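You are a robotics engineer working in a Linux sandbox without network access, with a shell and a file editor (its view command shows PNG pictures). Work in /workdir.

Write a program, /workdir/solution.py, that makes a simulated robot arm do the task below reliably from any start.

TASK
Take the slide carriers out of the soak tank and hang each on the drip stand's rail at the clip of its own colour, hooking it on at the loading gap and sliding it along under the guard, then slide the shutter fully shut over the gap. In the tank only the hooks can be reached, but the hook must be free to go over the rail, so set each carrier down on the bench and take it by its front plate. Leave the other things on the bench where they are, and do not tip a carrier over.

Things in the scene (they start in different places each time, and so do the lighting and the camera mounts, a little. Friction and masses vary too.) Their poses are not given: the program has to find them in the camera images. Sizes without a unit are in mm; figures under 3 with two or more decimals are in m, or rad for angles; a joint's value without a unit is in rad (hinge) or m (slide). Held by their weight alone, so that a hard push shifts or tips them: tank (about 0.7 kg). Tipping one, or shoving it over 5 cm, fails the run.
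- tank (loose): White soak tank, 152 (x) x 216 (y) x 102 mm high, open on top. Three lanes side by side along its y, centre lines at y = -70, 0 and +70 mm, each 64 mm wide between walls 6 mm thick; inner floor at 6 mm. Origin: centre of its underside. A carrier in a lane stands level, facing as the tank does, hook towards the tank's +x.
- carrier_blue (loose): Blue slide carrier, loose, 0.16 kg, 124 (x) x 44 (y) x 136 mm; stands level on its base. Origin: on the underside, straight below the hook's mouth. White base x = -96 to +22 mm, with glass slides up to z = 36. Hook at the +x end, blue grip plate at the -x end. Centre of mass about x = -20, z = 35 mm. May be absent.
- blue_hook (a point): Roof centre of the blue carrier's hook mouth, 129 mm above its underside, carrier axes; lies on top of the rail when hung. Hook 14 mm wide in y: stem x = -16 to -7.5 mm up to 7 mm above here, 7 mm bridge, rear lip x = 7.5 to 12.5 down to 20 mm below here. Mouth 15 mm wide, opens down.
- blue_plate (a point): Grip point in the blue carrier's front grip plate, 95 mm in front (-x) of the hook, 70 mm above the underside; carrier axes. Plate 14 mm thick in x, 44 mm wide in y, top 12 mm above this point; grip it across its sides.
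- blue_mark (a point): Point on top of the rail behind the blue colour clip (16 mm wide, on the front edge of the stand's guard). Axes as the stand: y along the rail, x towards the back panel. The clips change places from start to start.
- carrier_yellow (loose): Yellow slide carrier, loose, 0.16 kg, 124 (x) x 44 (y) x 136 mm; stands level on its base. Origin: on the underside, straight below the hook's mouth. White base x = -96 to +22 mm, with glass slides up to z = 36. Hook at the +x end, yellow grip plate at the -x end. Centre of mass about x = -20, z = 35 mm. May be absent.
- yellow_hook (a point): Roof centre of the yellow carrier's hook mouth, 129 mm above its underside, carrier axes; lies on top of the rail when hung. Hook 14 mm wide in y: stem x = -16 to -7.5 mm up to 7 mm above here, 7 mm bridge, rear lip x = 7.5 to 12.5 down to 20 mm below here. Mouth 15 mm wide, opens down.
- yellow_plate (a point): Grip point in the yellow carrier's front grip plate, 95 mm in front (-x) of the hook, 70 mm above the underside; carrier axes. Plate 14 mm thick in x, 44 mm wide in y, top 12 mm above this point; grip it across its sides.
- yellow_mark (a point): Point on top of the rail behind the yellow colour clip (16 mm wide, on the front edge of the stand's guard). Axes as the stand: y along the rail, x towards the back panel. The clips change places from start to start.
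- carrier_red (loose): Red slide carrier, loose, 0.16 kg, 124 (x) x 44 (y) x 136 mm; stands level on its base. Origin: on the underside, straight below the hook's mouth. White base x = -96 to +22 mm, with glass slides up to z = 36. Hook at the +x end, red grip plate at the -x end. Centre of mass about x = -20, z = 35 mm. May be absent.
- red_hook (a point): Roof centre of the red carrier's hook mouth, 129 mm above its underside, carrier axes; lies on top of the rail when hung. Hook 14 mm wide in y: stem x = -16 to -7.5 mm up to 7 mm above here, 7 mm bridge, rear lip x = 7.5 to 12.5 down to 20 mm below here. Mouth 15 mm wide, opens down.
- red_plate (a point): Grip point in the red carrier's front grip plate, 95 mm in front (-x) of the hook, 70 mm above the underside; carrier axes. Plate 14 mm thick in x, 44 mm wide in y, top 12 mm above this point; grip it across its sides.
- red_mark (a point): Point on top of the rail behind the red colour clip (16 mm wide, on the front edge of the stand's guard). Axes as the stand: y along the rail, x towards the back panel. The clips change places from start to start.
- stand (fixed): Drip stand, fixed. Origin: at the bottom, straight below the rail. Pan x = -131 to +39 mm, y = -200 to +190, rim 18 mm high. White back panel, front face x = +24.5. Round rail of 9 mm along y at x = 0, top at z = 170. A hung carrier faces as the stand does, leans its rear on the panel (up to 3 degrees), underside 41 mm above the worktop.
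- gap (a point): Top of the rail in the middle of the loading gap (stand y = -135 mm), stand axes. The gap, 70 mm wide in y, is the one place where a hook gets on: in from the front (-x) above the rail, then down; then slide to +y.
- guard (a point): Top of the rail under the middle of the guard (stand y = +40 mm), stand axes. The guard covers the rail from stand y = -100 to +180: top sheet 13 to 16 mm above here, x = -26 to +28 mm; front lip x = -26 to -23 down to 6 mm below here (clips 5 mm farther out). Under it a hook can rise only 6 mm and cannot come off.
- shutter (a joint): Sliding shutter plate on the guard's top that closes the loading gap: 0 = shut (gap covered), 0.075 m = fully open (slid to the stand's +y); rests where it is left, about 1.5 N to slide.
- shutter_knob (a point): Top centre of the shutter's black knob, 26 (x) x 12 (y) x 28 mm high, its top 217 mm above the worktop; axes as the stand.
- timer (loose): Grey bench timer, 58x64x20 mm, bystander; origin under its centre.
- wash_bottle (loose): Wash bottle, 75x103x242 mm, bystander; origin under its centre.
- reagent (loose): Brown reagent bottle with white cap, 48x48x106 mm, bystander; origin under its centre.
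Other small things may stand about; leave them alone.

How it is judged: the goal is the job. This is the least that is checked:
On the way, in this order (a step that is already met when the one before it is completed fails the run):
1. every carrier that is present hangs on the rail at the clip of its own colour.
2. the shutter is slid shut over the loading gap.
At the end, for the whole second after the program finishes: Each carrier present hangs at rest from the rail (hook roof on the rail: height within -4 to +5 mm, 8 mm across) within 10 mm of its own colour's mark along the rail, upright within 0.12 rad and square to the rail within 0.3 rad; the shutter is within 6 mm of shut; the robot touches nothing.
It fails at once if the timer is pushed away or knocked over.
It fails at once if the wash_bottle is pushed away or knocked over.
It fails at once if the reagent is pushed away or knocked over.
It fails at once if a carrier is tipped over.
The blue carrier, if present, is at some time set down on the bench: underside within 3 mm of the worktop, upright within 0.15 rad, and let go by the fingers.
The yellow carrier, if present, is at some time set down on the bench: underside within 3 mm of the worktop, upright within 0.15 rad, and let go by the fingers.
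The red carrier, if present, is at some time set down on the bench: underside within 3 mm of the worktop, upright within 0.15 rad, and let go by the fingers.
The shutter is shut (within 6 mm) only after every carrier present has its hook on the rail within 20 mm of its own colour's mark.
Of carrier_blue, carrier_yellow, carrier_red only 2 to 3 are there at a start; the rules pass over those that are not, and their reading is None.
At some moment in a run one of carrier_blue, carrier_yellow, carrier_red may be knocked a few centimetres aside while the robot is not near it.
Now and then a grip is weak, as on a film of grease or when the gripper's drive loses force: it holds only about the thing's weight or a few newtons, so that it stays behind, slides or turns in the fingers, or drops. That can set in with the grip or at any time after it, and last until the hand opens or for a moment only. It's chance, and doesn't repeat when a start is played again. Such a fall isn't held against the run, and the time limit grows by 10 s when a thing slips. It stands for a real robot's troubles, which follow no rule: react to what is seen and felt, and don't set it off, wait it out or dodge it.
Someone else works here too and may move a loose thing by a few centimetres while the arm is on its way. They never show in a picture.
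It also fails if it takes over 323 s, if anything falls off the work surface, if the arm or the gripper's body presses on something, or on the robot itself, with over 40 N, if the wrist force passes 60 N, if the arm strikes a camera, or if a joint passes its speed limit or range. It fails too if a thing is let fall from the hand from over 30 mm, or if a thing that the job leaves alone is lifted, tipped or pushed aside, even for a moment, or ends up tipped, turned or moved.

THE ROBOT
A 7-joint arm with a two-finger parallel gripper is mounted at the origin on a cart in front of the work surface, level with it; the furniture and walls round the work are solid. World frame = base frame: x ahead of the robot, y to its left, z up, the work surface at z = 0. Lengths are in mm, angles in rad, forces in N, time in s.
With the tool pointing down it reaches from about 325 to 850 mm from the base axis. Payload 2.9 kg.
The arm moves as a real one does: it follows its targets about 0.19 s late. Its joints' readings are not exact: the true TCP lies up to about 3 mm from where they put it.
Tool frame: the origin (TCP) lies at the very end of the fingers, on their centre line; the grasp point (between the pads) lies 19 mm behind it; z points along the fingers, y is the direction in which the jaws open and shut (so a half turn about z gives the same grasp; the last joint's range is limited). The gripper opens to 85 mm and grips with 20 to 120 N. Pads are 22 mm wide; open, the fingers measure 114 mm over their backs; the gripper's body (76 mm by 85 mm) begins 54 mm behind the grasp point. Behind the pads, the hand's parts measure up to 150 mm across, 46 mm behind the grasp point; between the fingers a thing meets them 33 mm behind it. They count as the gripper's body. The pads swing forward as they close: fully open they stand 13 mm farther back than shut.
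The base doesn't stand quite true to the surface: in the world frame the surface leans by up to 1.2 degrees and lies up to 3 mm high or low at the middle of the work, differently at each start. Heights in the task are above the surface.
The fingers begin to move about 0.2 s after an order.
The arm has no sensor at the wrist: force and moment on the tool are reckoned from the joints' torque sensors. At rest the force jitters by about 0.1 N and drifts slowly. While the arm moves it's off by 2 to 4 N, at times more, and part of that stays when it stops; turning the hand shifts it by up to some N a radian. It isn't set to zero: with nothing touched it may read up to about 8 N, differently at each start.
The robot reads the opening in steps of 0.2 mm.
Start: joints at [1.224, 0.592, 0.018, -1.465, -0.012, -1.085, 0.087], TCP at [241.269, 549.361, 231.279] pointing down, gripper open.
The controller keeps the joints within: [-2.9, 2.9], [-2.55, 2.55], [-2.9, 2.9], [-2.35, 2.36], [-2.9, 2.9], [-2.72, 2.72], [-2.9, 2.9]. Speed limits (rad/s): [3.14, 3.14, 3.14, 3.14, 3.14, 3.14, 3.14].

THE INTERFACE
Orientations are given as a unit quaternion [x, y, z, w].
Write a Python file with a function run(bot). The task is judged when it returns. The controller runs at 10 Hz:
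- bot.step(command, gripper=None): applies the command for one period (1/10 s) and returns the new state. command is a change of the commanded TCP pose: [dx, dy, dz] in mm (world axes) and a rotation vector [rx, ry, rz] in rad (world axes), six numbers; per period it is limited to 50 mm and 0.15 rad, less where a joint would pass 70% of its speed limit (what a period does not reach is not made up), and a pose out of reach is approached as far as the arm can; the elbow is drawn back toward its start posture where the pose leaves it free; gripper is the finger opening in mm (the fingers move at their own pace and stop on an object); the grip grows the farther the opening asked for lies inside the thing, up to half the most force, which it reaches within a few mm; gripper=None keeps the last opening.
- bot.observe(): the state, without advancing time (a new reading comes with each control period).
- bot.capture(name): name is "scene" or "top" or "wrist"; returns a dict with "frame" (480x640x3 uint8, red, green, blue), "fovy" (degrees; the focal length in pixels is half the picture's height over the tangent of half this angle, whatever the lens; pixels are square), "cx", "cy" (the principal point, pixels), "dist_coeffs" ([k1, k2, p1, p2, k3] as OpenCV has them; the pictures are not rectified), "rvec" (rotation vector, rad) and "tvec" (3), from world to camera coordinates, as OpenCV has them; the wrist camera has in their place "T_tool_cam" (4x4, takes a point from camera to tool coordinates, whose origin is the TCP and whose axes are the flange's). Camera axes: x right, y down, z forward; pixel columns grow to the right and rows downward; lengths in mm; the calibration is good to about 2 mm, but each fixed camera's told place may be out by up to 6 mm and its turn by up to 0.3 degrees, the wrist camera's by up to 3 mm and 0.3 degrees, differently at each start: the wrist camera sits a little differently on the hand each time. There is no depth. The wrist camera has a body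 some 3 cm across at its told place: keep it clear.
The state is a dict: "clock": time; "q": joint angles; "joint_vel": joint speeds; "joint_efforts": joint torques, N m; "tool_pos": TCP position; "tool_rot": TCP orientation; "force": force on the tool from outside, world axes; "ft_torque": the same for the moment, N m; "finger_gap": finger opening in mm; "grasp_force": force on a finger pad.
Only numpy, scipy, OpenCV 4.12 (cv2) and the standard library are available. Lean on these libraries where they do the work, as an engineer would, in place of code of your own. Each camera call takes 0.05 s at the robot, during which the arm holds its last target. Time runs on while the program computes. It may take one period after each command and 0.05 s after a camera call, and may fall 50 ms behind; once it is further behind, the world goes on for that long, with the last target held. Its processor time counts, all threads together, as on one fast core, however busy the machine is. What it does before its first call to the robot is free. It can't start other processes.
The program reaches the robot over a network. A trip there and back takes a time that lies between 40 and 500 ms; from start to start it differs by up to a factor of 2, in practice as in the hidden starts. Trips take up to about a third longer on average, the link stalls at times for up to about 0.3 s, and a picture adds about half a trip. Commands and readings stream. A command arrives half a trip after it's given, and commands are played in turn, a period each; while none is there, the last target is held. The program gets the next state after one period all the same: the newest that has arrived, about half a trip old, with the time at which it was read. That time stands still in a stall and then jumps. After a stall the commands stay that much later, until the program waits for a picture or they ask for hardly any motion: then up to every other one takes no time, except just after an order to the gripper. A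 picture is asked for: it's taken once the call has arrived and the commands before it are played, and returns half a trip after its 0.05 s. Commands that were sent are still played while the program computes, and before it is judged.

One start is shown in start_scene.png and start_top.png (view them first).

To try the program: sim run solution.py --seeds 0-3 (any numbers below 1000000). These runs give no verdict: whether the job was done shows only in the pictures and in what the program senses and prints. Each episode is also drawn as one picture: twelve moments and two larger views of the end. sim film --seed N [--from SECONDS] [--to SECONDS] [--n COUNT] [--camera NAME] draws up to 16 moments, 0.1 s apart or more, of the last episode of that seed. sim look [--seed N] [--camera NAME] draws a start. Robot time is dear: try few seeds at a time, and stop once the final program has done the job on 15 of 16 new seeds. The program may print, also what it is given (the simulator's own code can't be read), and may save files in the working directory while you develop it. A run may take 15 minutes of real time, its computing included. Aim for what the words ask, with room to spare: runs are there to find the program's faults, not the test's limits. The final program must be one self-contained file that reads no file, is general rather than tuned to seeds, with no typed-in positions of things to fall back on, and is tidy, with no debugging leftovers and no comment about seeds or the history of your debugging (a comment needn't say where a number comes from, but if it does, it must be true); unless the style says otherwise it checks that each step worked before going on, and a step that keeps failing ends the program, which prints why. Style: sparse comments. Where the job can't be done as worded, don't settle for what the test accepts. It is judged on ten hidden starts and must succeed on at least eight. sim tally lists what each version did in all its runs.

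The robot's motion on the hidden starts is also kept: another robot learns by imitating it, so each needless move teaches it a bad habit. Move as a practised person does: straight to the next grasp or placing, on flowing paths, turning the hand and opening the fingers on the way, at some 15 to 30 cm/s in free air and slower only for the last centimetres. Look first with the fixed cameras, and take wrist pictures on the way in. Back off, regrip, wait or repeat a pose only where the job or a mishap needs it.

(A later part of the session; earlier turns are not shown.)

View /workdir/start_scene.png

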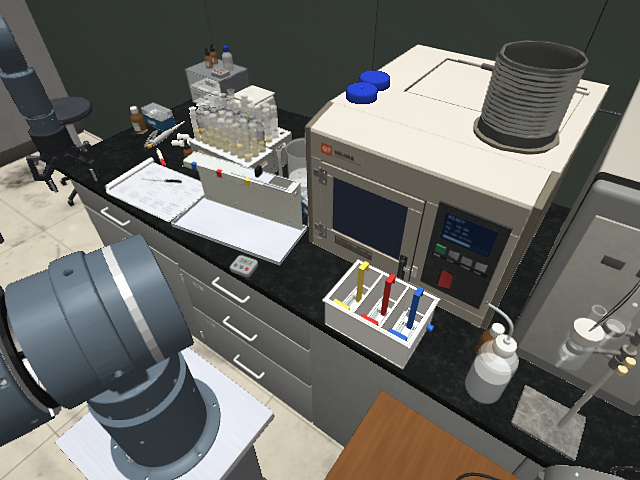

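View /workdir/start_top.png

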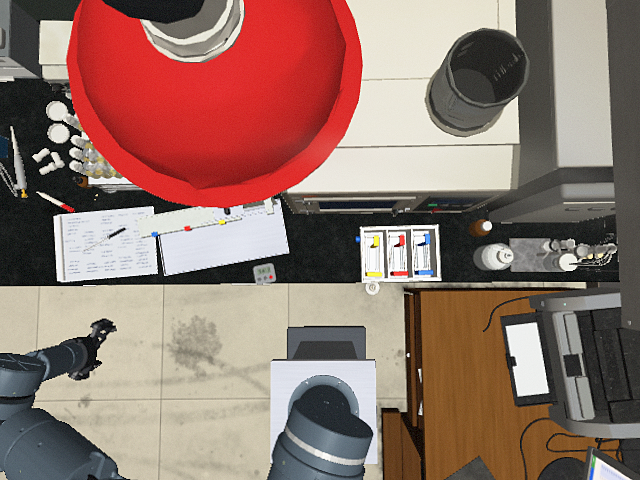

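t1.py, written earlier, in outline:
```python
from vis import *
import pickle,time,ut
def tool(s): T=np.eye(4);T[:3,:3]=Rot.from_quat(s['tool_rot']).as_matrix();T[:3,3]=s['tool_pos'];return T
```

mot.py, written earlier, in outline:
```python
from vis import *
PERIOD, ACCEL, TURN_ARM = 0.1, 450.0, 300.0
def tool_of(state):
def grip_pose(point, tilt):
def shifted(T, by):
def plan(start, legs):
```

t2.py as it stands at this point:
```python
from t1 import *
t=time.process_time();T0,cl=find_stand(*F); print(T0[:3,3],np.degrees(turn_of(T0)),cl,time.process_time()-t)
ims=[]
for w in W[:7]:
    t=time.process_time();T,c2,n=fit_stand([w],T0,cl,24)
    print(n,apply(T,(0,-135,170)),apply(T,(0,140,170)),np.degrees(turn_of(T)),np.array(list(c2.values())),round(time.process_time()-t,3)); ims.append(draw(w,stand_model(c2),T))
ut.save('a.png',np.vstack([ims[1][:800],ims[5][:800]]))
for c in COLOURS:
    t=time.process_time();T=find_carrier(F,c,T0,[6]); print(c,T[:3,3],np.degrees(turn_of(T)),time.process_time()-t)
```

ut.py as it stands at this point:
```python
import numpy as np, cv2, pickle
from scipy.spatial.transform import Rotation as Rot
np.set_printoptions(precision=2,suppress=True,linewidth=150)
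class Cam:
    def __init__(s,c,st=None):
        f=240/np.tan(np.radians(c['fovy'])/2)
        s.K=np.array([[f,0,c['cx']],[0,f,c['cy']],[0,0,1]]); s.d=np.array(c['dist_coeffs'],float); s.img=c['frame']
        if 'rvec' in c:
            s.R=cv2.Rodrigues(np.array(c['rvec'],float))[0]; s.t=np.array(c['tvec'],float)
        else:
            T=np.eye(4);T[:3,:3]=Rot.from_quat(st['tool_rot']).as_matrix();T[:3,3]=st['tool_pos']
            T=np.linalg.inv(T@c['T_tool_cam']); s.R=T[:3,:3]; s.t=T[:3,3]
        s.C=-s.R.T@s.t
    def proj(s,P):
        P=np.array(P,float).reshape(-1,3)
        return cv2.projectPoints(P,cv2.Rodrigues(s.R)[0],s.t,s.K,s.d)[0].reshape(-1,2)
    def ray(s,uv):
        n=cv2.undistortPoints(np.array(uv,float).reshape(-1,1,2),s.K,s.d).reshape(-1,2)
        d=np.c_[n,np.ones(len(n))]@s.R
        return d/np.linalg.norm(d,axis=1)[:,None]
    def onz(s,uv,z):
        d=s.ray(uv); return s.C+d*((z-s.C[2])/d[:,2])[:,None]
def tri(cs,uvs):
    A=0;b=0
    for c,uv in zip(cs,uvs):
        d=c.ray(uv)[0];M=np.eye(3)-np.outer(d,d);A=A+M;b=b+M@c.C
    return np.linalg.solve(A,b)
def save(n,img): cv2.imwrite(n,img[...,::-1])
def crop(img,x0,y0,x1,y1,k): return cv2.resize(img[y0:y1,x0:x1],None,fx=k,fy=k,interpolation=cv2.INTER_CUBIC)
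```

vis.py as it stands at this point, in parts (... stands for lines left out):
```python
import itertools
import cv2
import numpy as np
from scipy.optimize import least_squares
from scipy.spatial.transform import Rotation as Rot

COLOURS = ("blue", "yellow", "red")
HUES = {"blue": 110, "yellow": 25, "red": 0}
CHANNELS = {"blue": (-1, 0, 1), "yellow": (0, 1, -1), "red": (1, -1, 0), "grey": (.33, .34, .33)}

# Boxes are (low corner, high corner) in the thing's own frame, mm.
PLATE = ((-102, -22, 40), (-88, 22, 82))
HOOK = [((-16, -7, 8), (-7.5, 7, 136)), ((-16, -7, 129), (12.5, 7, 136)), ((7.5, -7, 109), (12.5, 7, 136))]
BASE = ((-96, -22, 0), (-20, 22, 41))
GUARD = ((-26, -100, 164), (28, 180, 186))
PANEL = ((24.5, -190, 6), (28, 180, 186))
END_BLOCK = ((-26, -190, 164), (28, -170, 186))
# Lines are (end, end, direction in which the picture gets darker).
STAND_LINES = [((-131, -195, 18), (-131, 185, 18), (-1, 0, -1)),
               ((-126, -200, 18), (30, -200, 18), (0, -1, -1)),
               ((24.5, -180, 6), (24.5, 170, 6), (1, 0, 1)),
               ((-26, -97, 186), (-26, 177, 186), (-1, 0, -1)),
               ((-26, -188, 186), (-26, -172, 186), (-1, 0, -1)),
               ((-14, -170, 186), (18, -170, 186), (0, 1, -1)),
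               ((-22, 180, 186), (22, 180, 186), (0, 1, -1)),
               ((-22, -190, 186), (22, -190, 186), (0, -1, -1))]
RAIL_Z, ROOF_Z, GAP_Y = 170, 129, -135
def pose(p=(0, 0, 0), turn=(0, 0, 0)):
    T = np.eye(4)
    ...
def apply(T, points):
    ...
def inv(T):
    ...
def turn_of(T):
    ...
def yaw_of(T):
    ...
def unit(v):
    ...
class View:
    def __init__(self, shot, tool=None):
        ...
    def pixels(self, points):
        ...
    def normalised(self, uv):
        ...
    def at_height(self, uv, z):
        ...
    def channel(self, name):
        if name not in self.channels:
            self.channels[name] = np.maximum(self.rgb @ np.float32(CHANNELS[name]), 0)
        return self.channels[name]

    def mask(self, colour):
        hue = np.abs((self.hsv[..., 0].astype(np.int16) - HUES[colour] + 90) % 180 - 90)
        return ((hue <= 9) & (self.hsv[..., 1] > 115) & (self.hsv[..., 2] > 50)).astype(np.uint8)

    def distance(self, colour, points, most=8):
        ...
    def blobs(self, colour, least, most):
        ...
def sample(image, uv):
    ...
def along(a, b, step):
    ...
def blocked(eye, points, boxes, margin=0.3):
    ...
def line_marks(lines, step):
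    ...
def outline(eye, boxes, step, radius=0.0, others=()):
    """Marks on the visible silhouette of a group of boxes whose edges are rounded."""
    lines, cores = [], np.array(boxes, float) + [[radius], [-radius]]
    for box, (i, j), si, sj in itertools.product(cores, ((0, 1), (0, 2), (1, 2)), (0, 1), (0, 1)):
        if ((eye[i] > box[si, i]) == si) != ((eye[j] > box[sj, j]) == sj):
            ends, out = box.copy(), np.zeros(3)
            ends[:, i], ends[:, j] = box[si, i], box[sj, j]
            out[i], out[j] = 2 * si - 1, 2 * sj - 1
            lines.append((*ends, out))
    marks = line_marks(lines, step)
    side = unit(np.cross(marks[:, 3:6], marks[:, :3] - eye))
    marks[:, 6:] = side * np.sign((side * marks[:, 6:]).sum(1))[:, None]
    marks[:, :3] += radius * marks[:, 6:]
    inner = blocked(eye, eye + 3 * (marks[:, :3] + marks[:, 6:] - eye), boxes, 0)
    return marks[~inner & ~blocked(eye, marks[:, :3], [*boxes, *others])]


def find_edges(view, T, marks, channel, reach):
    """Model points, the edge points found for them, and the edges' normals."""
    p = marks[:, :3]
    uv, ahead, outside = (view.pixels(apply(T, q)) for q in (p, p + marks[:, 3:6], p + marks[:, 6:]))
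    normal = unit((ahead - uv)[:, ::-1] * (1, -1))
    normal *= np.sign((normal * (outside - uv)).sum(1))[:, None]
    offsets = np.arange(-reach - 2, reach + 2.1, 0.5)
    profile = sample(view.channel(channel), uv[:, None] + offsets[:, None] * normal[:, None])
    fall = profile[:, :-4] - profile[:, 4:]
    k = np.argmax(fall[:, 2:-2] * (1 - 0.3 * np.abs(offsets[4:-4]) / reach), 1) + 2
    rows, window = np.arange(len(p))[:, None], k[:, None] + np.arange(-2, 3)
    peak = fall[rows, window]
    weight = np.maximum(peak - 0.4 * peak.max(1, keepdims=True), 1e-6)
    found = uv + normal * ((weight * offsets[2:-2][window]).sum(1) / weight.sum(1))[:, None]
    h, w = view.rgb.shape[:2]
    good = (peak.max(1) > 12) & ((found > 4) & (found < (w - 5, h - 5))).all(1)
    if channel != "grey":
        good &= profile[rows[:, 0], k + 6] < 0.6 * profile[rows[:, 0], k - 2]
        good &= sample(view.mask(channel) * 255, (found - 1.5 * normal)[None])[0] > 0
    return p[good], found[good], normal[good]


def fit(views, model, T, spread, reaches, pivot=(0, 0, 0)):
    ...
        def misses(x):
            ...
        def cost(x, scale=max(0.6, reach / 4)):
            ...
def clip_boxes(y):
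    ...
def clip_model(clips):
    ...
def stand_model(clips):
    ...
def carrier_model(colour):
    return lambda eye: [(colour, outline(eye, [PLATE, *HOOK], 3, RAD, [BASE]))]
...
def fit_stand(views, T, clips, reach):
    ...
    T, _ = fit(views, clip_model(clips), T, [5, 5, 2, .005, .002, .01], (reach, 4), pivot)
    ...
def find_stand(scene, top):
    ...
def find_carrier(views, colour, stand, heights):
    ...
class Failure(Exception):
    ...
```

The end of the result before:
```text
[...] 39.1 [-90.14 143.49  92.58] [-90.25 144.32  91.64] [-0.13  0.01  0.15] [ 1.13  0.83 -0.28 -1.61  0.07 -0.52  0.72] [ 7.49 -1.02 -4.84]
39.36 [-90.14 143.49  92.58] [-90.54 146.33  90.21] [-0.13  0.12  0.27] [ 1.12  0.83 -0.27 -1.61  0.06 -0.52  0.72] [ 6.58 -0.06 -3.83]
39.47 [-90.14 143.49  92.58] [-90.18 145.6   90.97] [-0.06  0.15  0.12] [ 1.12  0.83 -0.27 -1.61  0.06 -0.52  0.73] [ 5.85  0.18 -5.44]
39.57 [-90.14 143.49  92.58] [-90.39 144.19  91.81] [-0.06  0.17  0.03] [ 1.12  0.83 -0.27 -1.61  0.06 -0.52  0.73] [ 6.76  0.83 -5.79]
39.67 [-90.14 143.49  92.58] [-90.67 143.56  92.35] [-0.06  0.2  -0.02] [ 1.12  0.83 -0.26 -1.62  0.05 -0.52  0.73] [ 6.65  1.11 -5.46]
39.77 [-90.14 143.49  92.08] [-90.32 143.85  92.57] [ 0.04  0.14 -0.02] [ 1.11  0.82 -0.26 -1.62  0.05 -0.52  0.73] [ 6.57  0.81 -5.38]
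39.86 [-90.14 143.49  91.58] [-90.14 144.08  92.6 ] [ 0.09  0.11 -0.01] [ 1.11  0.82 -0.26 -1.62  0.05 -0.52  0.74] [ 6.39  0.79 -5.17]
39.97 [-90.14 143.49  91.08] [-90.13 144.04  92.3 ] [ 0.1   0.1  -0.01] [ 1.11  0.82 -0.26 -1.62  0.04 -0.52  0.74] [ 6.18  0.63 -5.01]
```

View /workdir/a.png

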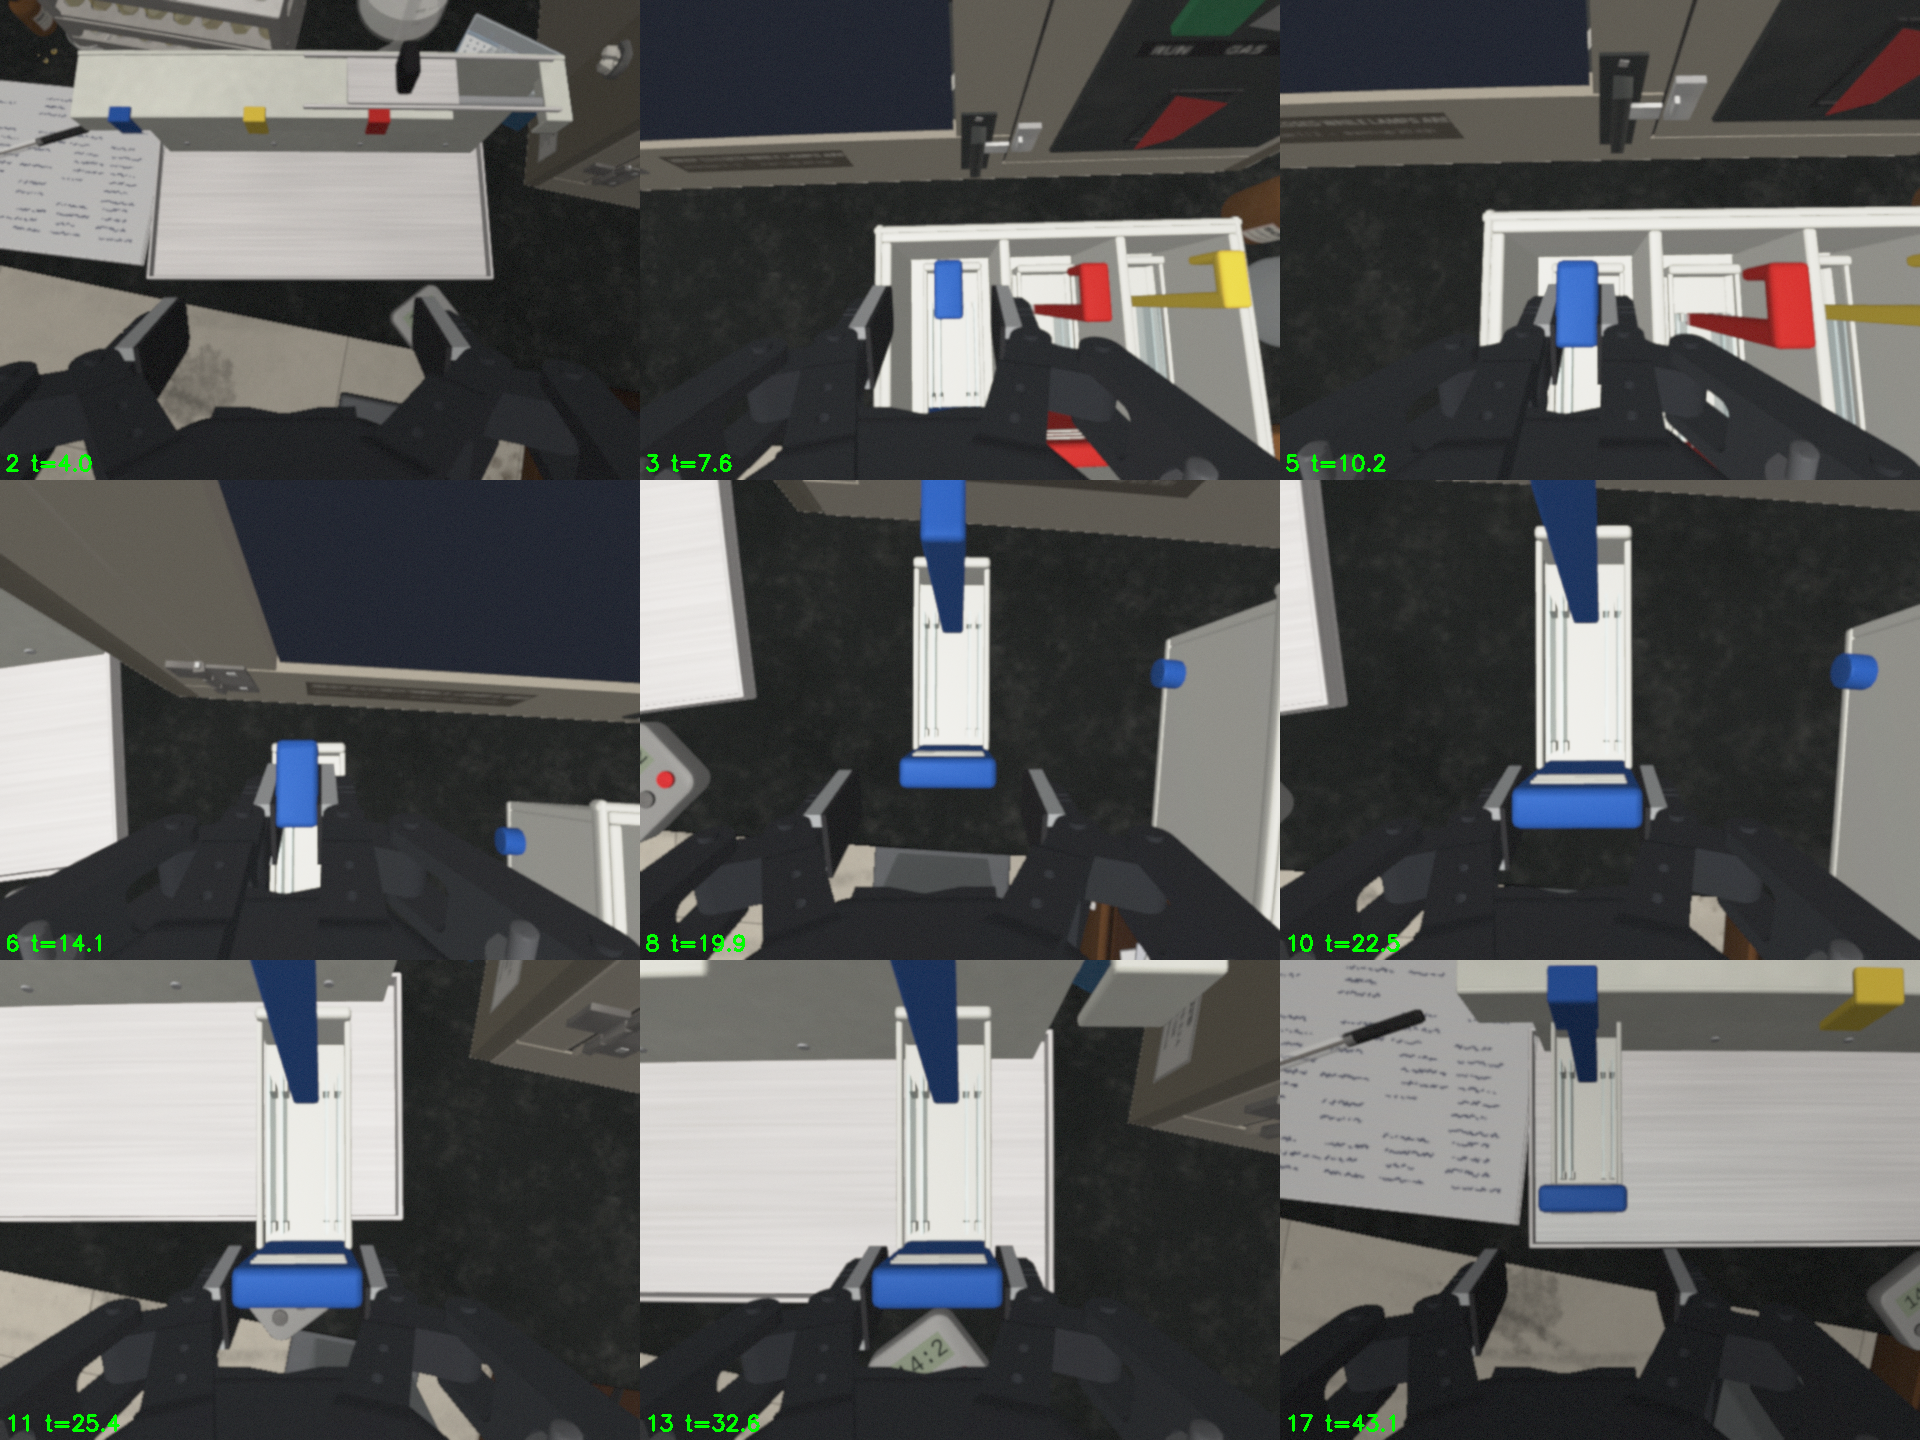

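```bash
cd /workdir; cat > t3.py <<'E'
from t1 import *
from mot import *
import vis
o=pickle.load(open('d/r_0.pkl','rb'))
V=[View(c,tool_of(s) if n=='wrist' else None) for n,c,s,_ in o['pics']]
S=pose((567.01,327.84,5.81),np.radians([.78,.17,10.26]))
def level(C,z):
    L=inv(S)@C; return S@pose((L[0,3],L[1,3],z),(0,0,yaw_of(L)))
B=level(pose((540,-15,0),(0,0,.05)),0)
if __name__=='__main__':
  M=carrier_model('blue')
  C,n=fit([V[8]],M,B,[8,8,.1,.001,.001,.1],(24,8,4,3),(-50,0,80))
  ut.save('a.png',np.hstack([draw(V[i],M,C,3)[:1150,650:1200] for i in (8,9,10)]))
E
python3 t3.py
```

View /workdir/a.png

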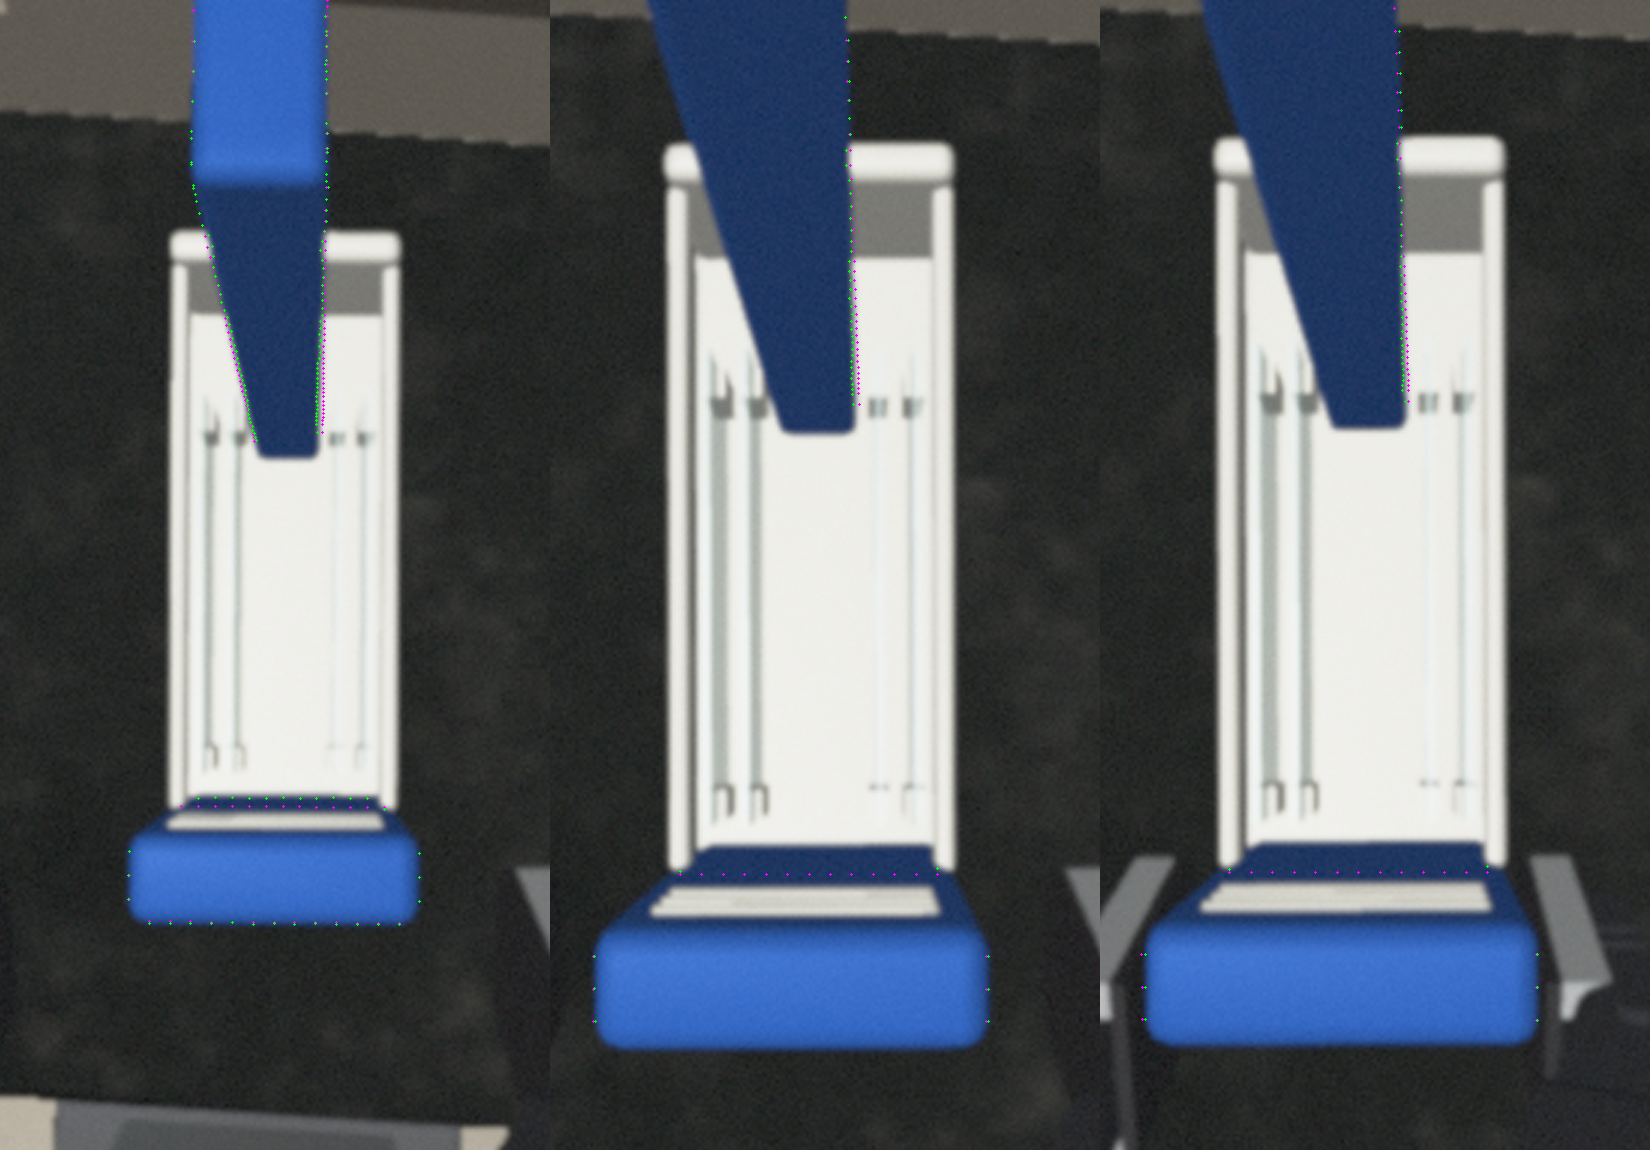

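```bash
cd /workdir; cat > t4.py <<'E'
from t3 import *
np.set_printoptions(precision=2,suppress=True,linewidth=200)
im=V[10].rgb.astype(float)
print(im[130:136,298:318].mean(0).T); print(im[150:200,346:360].mean(0).T); 
print(im[180:200,120:140].std((0,1)),im[180:200,295:315].std((0,1)))
im=V[2].rgb.astype(float); print(im[140:160,300:304].mean(1).T)
im=V[1].rgb.astype(float); print(im[250:256,352:372].mean(0).T)
E
python3 t4.py
```

```text
[[ 27.83  29.83  29.67  31.    28.83  29.5   26.17  29.83  29.67  29.    31.17  25.5   28.17  30.33  30.83  29.17  31.5   27.83  34.83  65.17]
 [ 54.33  54.5   53.    53.67  52.33  52.5   51.67  52.17  53.33  52.5   55.17  52.83  52.17  53.    54.17  52.33  54.5   52.5   56.67  78.  ]
 [ 97.    98.    96.67  96.83  95.33  95.67  94.33  94.67  95.83  95.5   96.5   94.67  94.33  95.33  95.67  95.17  96.17  94.67  96.5  108.33]]
[[227.98 234.96 233.46 224.54 194.62 136.06  79.24  49.7   45.92  45.94  45.76  45.74  46.36  46.34]
 [227.3  234.18 232.8  223.96 193.72 135.76  79.86  50.94  47.46  47.28  47.08  47.32  47.78  47.72]
 [221.34 229.   227.2  217.56 185.38 129.94  76.32  48.4   45.26  45.    44.84  44.68  45.56  45.84]]
[3.28 3.21 3.18] [0.53 0.52 0.69]
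[[ 99.75  99.75 101.25  99.5  100.    99.25  97.75  97.25  97.5   97.5  107.25 133.   165.   184.25 188.5  189.   188.75 188.   188.75 189.5 ]
 [ 99.75  99.5  100.5   99.75 100.    99.5   97.    97.25  96.5   97.25 106.   131.25 162.25 180.5  184.5  185.   184.5  184.   184.   185.75]
 [ 95.25  94.    95.5   94.25  95.5   94.5   91.5   92.25  91.5   92.5  101.25 128.   158.5  177.5  181.75 182.25 180.75 180.75 181.25 181.75]]
[[ 30.17  31.83  29.17  31.33  33.67  29.5   30.    33.    30.33  27.83  29.33  38.33  41.67  38.33  30.83  31.83  31.17  20.67  71.5  209.5 ]
 [ 30.67  33.83  30.33  31.    35.33  30.    28.    36.5   31.67  28.5   29.33  38.33  41.83  37.67  32.5   34.5   33.17  21.67  70.83 209.  ]
 [ 28.    30.17  27.83  27.67  32.67  27.67  25.    33.    28.67  26.17  28.17  33.17  37.83  33.83  29.83  31.    27.67  21.    67.5  201.5 ]]
```

```bash
cd /workdir; python3 - <<'E'
s=open('vis.py').read()
s=s.replace('''self.channels[name] = np.maximum(self.rgb @ np.float32(CHANNELS[name]), 0)''','''self.channels[name] = cv2.transform(cv2.LUT(self.rgb, LINEAR), np.float32([CHANNELS[name]]))''')
s=s.replace('''
# Boxes are''','''LINEAR = np.float32(np.linspace(0, 1, 256) ** 2.2)

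# Boxes are''')
s=s.replace('''        hue = np.abs((self.hsv[..., 0].astype(np.int16) - HUES[colour] + 90) % 180 - 90)
        return ((hue <= 9) & (self.hsv[..., 1] > 115) & (self.hsv[..., 2] > 50)).astype(np.uint8)
''','''        if ("mask", colour) not in self.channels:
            hue = np.abs((self.hsv[..., 0].astype(np.int16) - HUES[colour] + 90) % 180 - 90)
            self.channels["mask", colour] = np.uint8((hue <= 9) & (self.hsv[..., 1] > 115) & (self.hsv[..., 2] > 50))
        return self.channels["mask", colour]
''')
s=s.replace('''    inner = blocked(eye, eye + 3 * (marks[:, :3] + marks[:, 6:] - eye), boxes, 0)
    return marks[~inner & ~blocked(eye, marks[:, :3], [*boxes, *others])]''','''    inner = blocked(eye, eye + 3 * (marks[:, :3] + 0.5 * marks[:, 6:] - eye), cores, -0.3 * radius)
    return marks[~inner & ~blocked(eye, marks[:, :3], [*cores, *others])]''')
a=s.index('    offsets = np.arange(-reach'); b=s.index('def fit(')
s=s[:a]+'''    offsets = np.arange(-reach - 3, reach + 3.1, 0.5)
    line = uv[:, None] + offsets[:, None] * normal[:, None]
    profile = sample(view.channel(channel), line)
    fall = profile[:, :-4] - profile[:, 4:]
    score = fall[:, 4:-4] * (1 - 0.3 * np.abs(offsets[6:-6]) / reach)
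    score *= fall[:, 4:-4] > 0.008 + 0.12 * profile[:, 2:-10]
    score *= (fall[:, 4:-4] >= fall[:, 3:-5]) & (fall[:, 4:-4] >= fall[:, 5:-3])
    if channel != "grey":
        inside = sample(view.mask(channel), line)
        score *= (inside[:, 1:-11] | inside[:, 3:-9]) * (1 - inside[:, 12:])
    window = score.argmax(1)[:, None] + 4 + np.arange(-3, 4)
    peak = np.take_along_axis(fall, window, 1)
    weight = np.maximum(peak - 0.4 * peak[:, 3:4], 1e-9)
    found = uv + normal * ((weight * offsets[2:-2][window]).sum(1) / weight.sum(1))[:, None]
    good = (score.max(1) > 0) & ((found > 4) & (found < np.array(view.rgb.shape[1::-1]) - 5)).all(1)
    return p[good], found[good], normal[good]


'''+s[b:]
s=s.replace("PLATE = ((-102, -22, 40)","PLATE = ((-102, -22, 30)").replace("HOOK = [((-16, -7, 8)","HOOK = [((-16, -7, 5)").replace("3, RAD, [BASE]","3, RAD")
open('vis.py','w').write(s)
E
python3 t3.py; python3 t2.py | head -8; python3 t3.py;  python3 cal.py | head -4
```

View /workdir/a.png

```text
[572.66 333.7    4.05] [ 0.19  0.37 10.4 ] {'blue': np.float64(141.73682352127494), 'yellow': np.float64(45.323923633087475), 'red': np.float64(-45.83394598539513)} 0.17751517799999994
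342 [591.09 193.48 173.01] [541.51 463.95 176.7 ] [ 0.76  0.16 10.39] [141.97  44.87 -44.85] 0.073
231 [591.2  193.55 172.8 ] [540.97 463.89 177.15] [ 0.9   0.08 10.53] [142.01  45.19 -43.39] 0.091
203 [593.48 194.47 171.88] [543.35 464.82 176.46] [ 0.93  0.33 10.51] [142.88  44.84 -45.41] 0.081
161 [592.03 194.71 173.2 ] [540.92 464.86 178.57] [ 1.12  0.05 10.71] [141.74  43.35 -45.8 ] 0.07
171 [592.13 193.99 174.16] [542.04 464.34 179.16] [ 1.04  0.09 10.5 ] [141.74  45.32 -46.03] 0.06
135 [592.39 194.99 174.17] [542.25 465.34 178.93] [ 0.98  0.19 10.51] [141.74  44.83 -45.18] 0.068
89 [590.92 195.52 176.05] [542.12 466.13 179.82] [ 0.8  -0.09 10.22] [141.74  45.32 -45.67] 0.06
cost 137.43662482030675 cliptop,bottom,front,back,floor,biasclip,biasgrey [-0.05 -0.87  0.1   0.46 -0.15 -0.12  0.27]
[592.72 197.96 173.16] [540.8  467.99 176.86] [ 0.76  0.13 10.88] [141.3   44.39 -45.26] cam [ 3.24  0.26 -0.44] [-0.05 -0.09  0.4 ] f% 0.0003962028273741955
cost 137.00234737876696 cliptop,bottom,front,back,floor,biasclip,biasgrey [ 0.05 -0.85  0.12  0.46 -0.05 -0.14  0.17]
[592.67 197.75 173.25] [540.77 467.78 176.93] [ 0.76  0.11 10.88] [141.27  44.39 -45.26] cam [3.03 0.25 0.11] [-0.06 -0.09  0.4 ] f% 0.2297207517806294
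```

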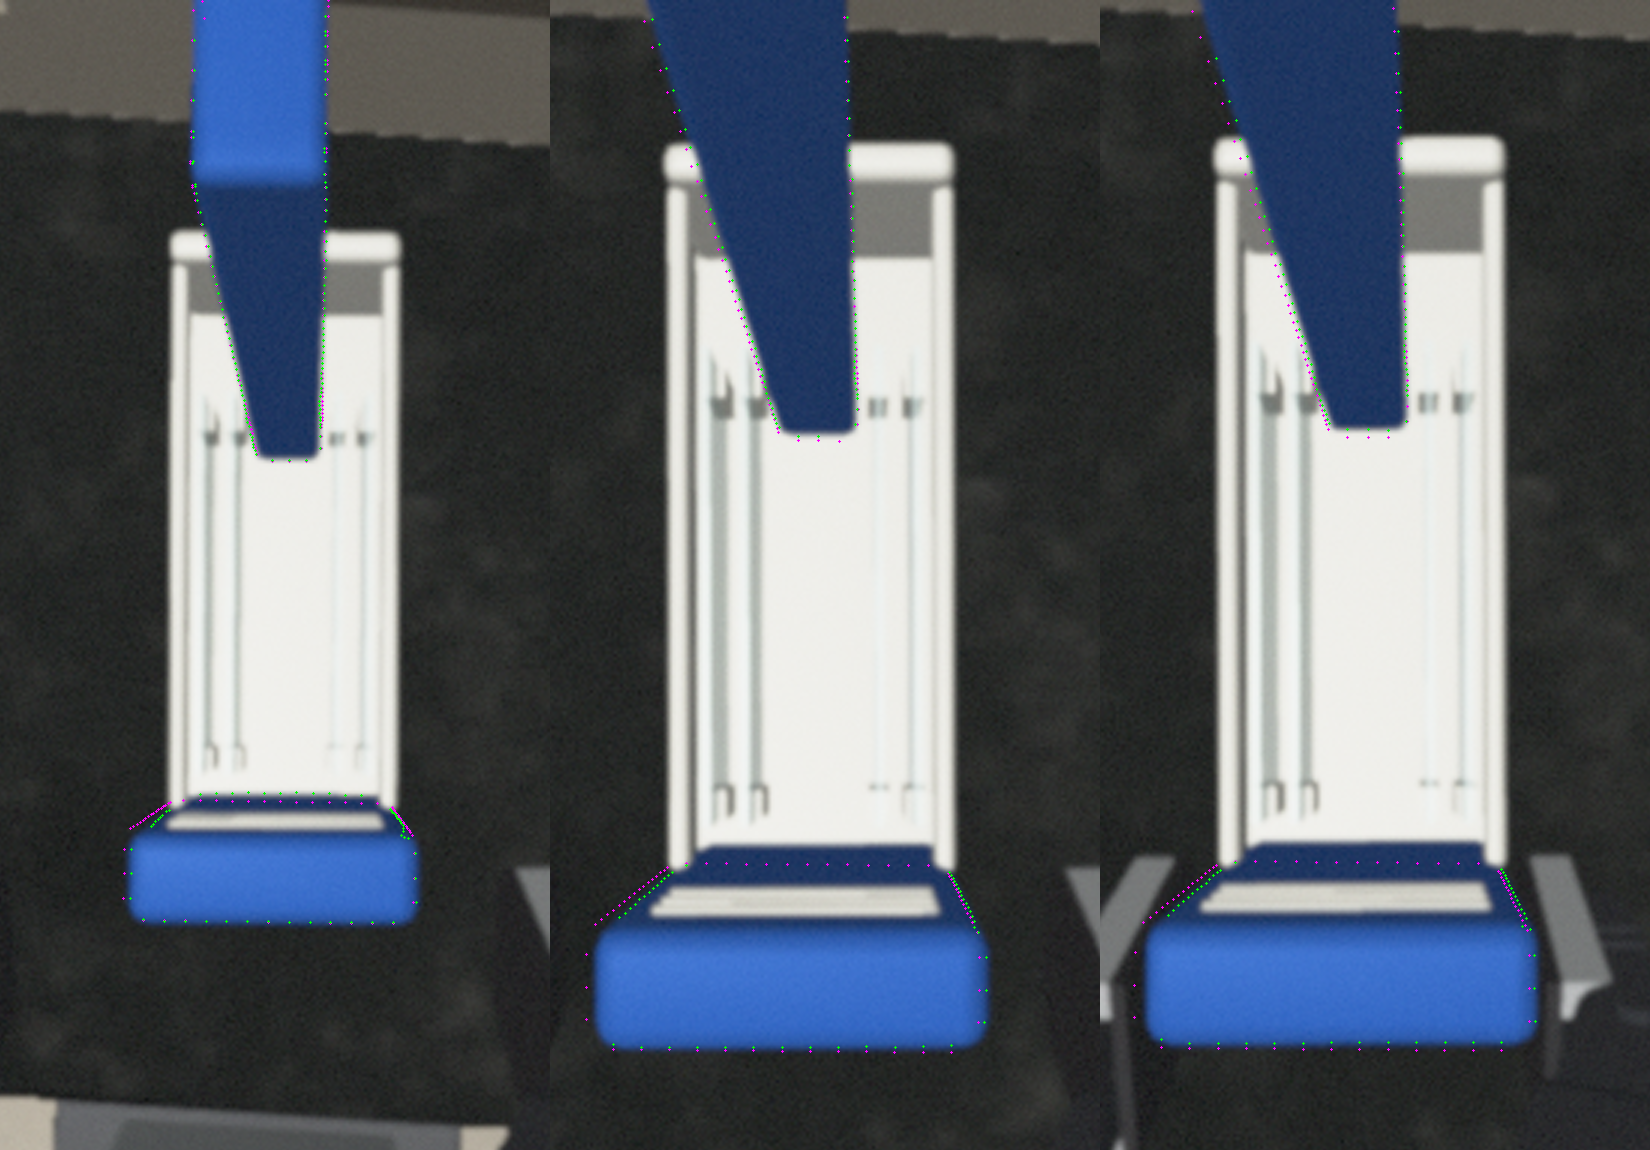

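```bash
cd /workdir; cat > t5.py <<'E'
from t3 import *
def mk(rp,rh,zp,zs):
    P=[((-102,-22,zp),(-88,22,82))]; H=[((-16,-7,zs),(-7.5,7,136))]+HOOK[1:]
    return lambda eye:[('blue',np.vstack([outline(eye,P,3,rp,H),outline(eye,H,3,rh,P)]))]
C0=fit([V[8]],carrier_model('blue'),B,[8,8,.1,.001,.001,.1],(24,8,4,3),(-50,0,80))[0]
for prm in [(3,1.5,4,5),(4,1.5,4,5),(4,2,4,5),(5,2,3,5),(4,2,2,6),(4,2.5,0,6)]:
    M=mk(*prm); C,n=fit([V[8]],M,C0,[8,8,.1,.001,.001,.1],(8,4,3),(-50,0,80)); H=inv(V[10].tool)@C
    print(prm,n,(inv(B)@C)[:3,3])
    for i in (8,9,10,11,13):
        X=C if i<10 else V[i].tool@H
        C2,n=fit([V[i]],M,X,[4,3,4,.01,.04,.01],(8,4,3),(-95,0,70)); D=inv(X)@C2
        print('   ',i,n,apply(D,(0,0,129))-(0,0,129),np.degrees(turn_of(D)))
M=mk(4,2,4,5)
ut.save('a.png',np.hstack([draw(V[i],M,fit([V[i]],M,C,[4,3,4,.01,.04,.01],(8,4,3),(-95,0,70))[0],3)[:1150,650:1200] for i in (8,9,10)]))
# base rear wall: triangulate
import ut as u
Cs=[u.Cam(o['pics'][i][1],o['pics'][i][2]) for i in (8,9)]
g=lambda x,y,k:((x-550*k+650+.5)/3-.5,(y+.5)/3-.5)
for n,a,b in [('rear',(360,231),(900,143)),('rearL',(171,245),(666,160)),('rearR',(401,248),(953,162)),('stemfoot',(289,458),(818,433)),('platefoot',(285,796),(815,846))]:
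    print(n,apply(inv(C),u.tri(Cs,[g(*a,0),g(*b,1)])), [apply(inv(C),Cs[1].onz([g(*b,1)],C[2,3]+z))[0] for z in (6,20,26)])
E
python3 t5.py
```

View /workdir/a.png

```text
(3, 1.5, 4, 5) 167 [-0.41 -2.51 -0.05]
    8 158 [-0.05 -0.04 -0.78] [0.1  0.02 0.08]
    9 150 [ 0.36 -0.3   0.61] [ 0.18 -0.14  0.16]
    10 140 [ 0.58 -0.41  0.21] [ 0.18 -0.11  0.16]
    11 144 [ 0.57 -0.43  0.14] [ 0.2  -0.1   0.16]
    13 144 [ 0.49 -0.46  0.  ] [ 0.2  -0.14  0.14]
(4, 1.5, 4, 5) 168 [-0.33 -2.5  -0.01]
    8 166 [-0.04 -0.1   0.82] [ 0.16 -0.09  0.05]
    9 148 [ 0.8  -0.21  2.65] [ 0.15 -0.08  0.13]
    10 140 [ 1.02 -0.32  2.4 ] [ 0.15 -0.06  0.13]
    11 144 [ 1.01 -0.35  2.11] [ 0.16 -0.03  0.11]
    13 141 [ 0.9  -0.4   2.01] [ 0.19 -0.09  0.11]
(4, 2, 4, 5) 164 [-0.34 -2.44 -0.01]
    8 166 [-0.14 -0.1   0.56] [ 0.15 -0.13  0.03]
    9 148 [ 0.58 -0.22  2.4 ] [ 0.16 -0.18  0.14]
    10 145 [ 0.83 -0.32  2.1 ] [ 0.15 -0.14  0.13]
    11 145 [ 0.79 -0.38  1.83] [ 0.18 -0.13  0.11]
    13 142 [ 0.72 -0.39  1.76] [ 0.18 -0.17  0.11]
(5, 2, 3, 5) 160 [-0.34 -2.42 -0.  ]
    8 157 [ 0.09 -0.08  1.62] [ 0.14 -0.04  0.02]
    9 142 [ 1.13 -0.11  4.89] [ 0.13 -0.12  0.05]
    10 139 [ 1.36 -0.24  4.47] [ 0.12 -0.08  0.03]
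    11 136 [ 1.36 -0.27  4.41] [ 0.13 -0.07  0.02]
    13 136 [ 1.36 -0.27  4.54] [ 0.13 -0.09  0.01]
(4, 2, 2, 6) 169 [-0.39 -2.45 -0.02]
    8 167 [ 0.01 -0.08  0.35] [ 0.14 -0.03  0.03]
    9 150 [ 0.82 -0.18  2.27] [ 0.13 -0.01  0.13]
    10 142 [ 1.09 -0.28  2.01] [0.11 0.03 0.11]
    11 143 [ 1.04 -0.34  1.76] [0.15 0.04 0.11]
    13 141 [ 0.95 -0.36  1.67] [ 0.17 -0.01  0.1 ]
(4, 2.5, 0, 6) 159 [-0.46 -2.39 -0.03]
    8 166 [ 0.07 -0.07  0.19] [0.13 0.02 0.02]
    9 150 [ 0.84 -0.17  1.86] [0.11 0.06 0.09]
    10 147 [ 1.06 -0.3   1.67] [0.12 0.06 0.08]
    11 145 [ 1.   -0.33  1.34] [0.13 0.07 0.05]
    13 141 [ 0.97 -0.33  1.5 ] [0.14 0.02 0.05]
rear [ 19.38 -13.83  42.8 ] [array([ 37.85, -14.76,   6.38]), array([ 30.76, -14.34,  20.35]), array([ 27.72, -14.17,  26.33])]
rearL [16.84 20.87 42.6 ] [array([35.19, 27.28,  5.7 ]), array([28.28, 24.75, 19.72]), array([25.33, 23.66, 25.72])]
rearR [ 14.85 -21.26  46.28] [array([ 34.35, -24.23,   6.51]), array([ 27.51, -23.15,  20.47]), array([ 24.57, -22.69,  26.46])]
stemfoot [-18.58  -0.7   23.34] [array([-14.2 ,  -0.08,   5.95]), array([-17.64,  -0.69,  19.95]), array([-19.11,  -0.96,  25.95])]
platefoot [-89.44   0.81  -5.3 ] [array([-87.99,   0.5 ,   5.66]), array([-86.26,  -0.16,  19.68]), array([-85.51,  -0.44,  25.69])]
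```

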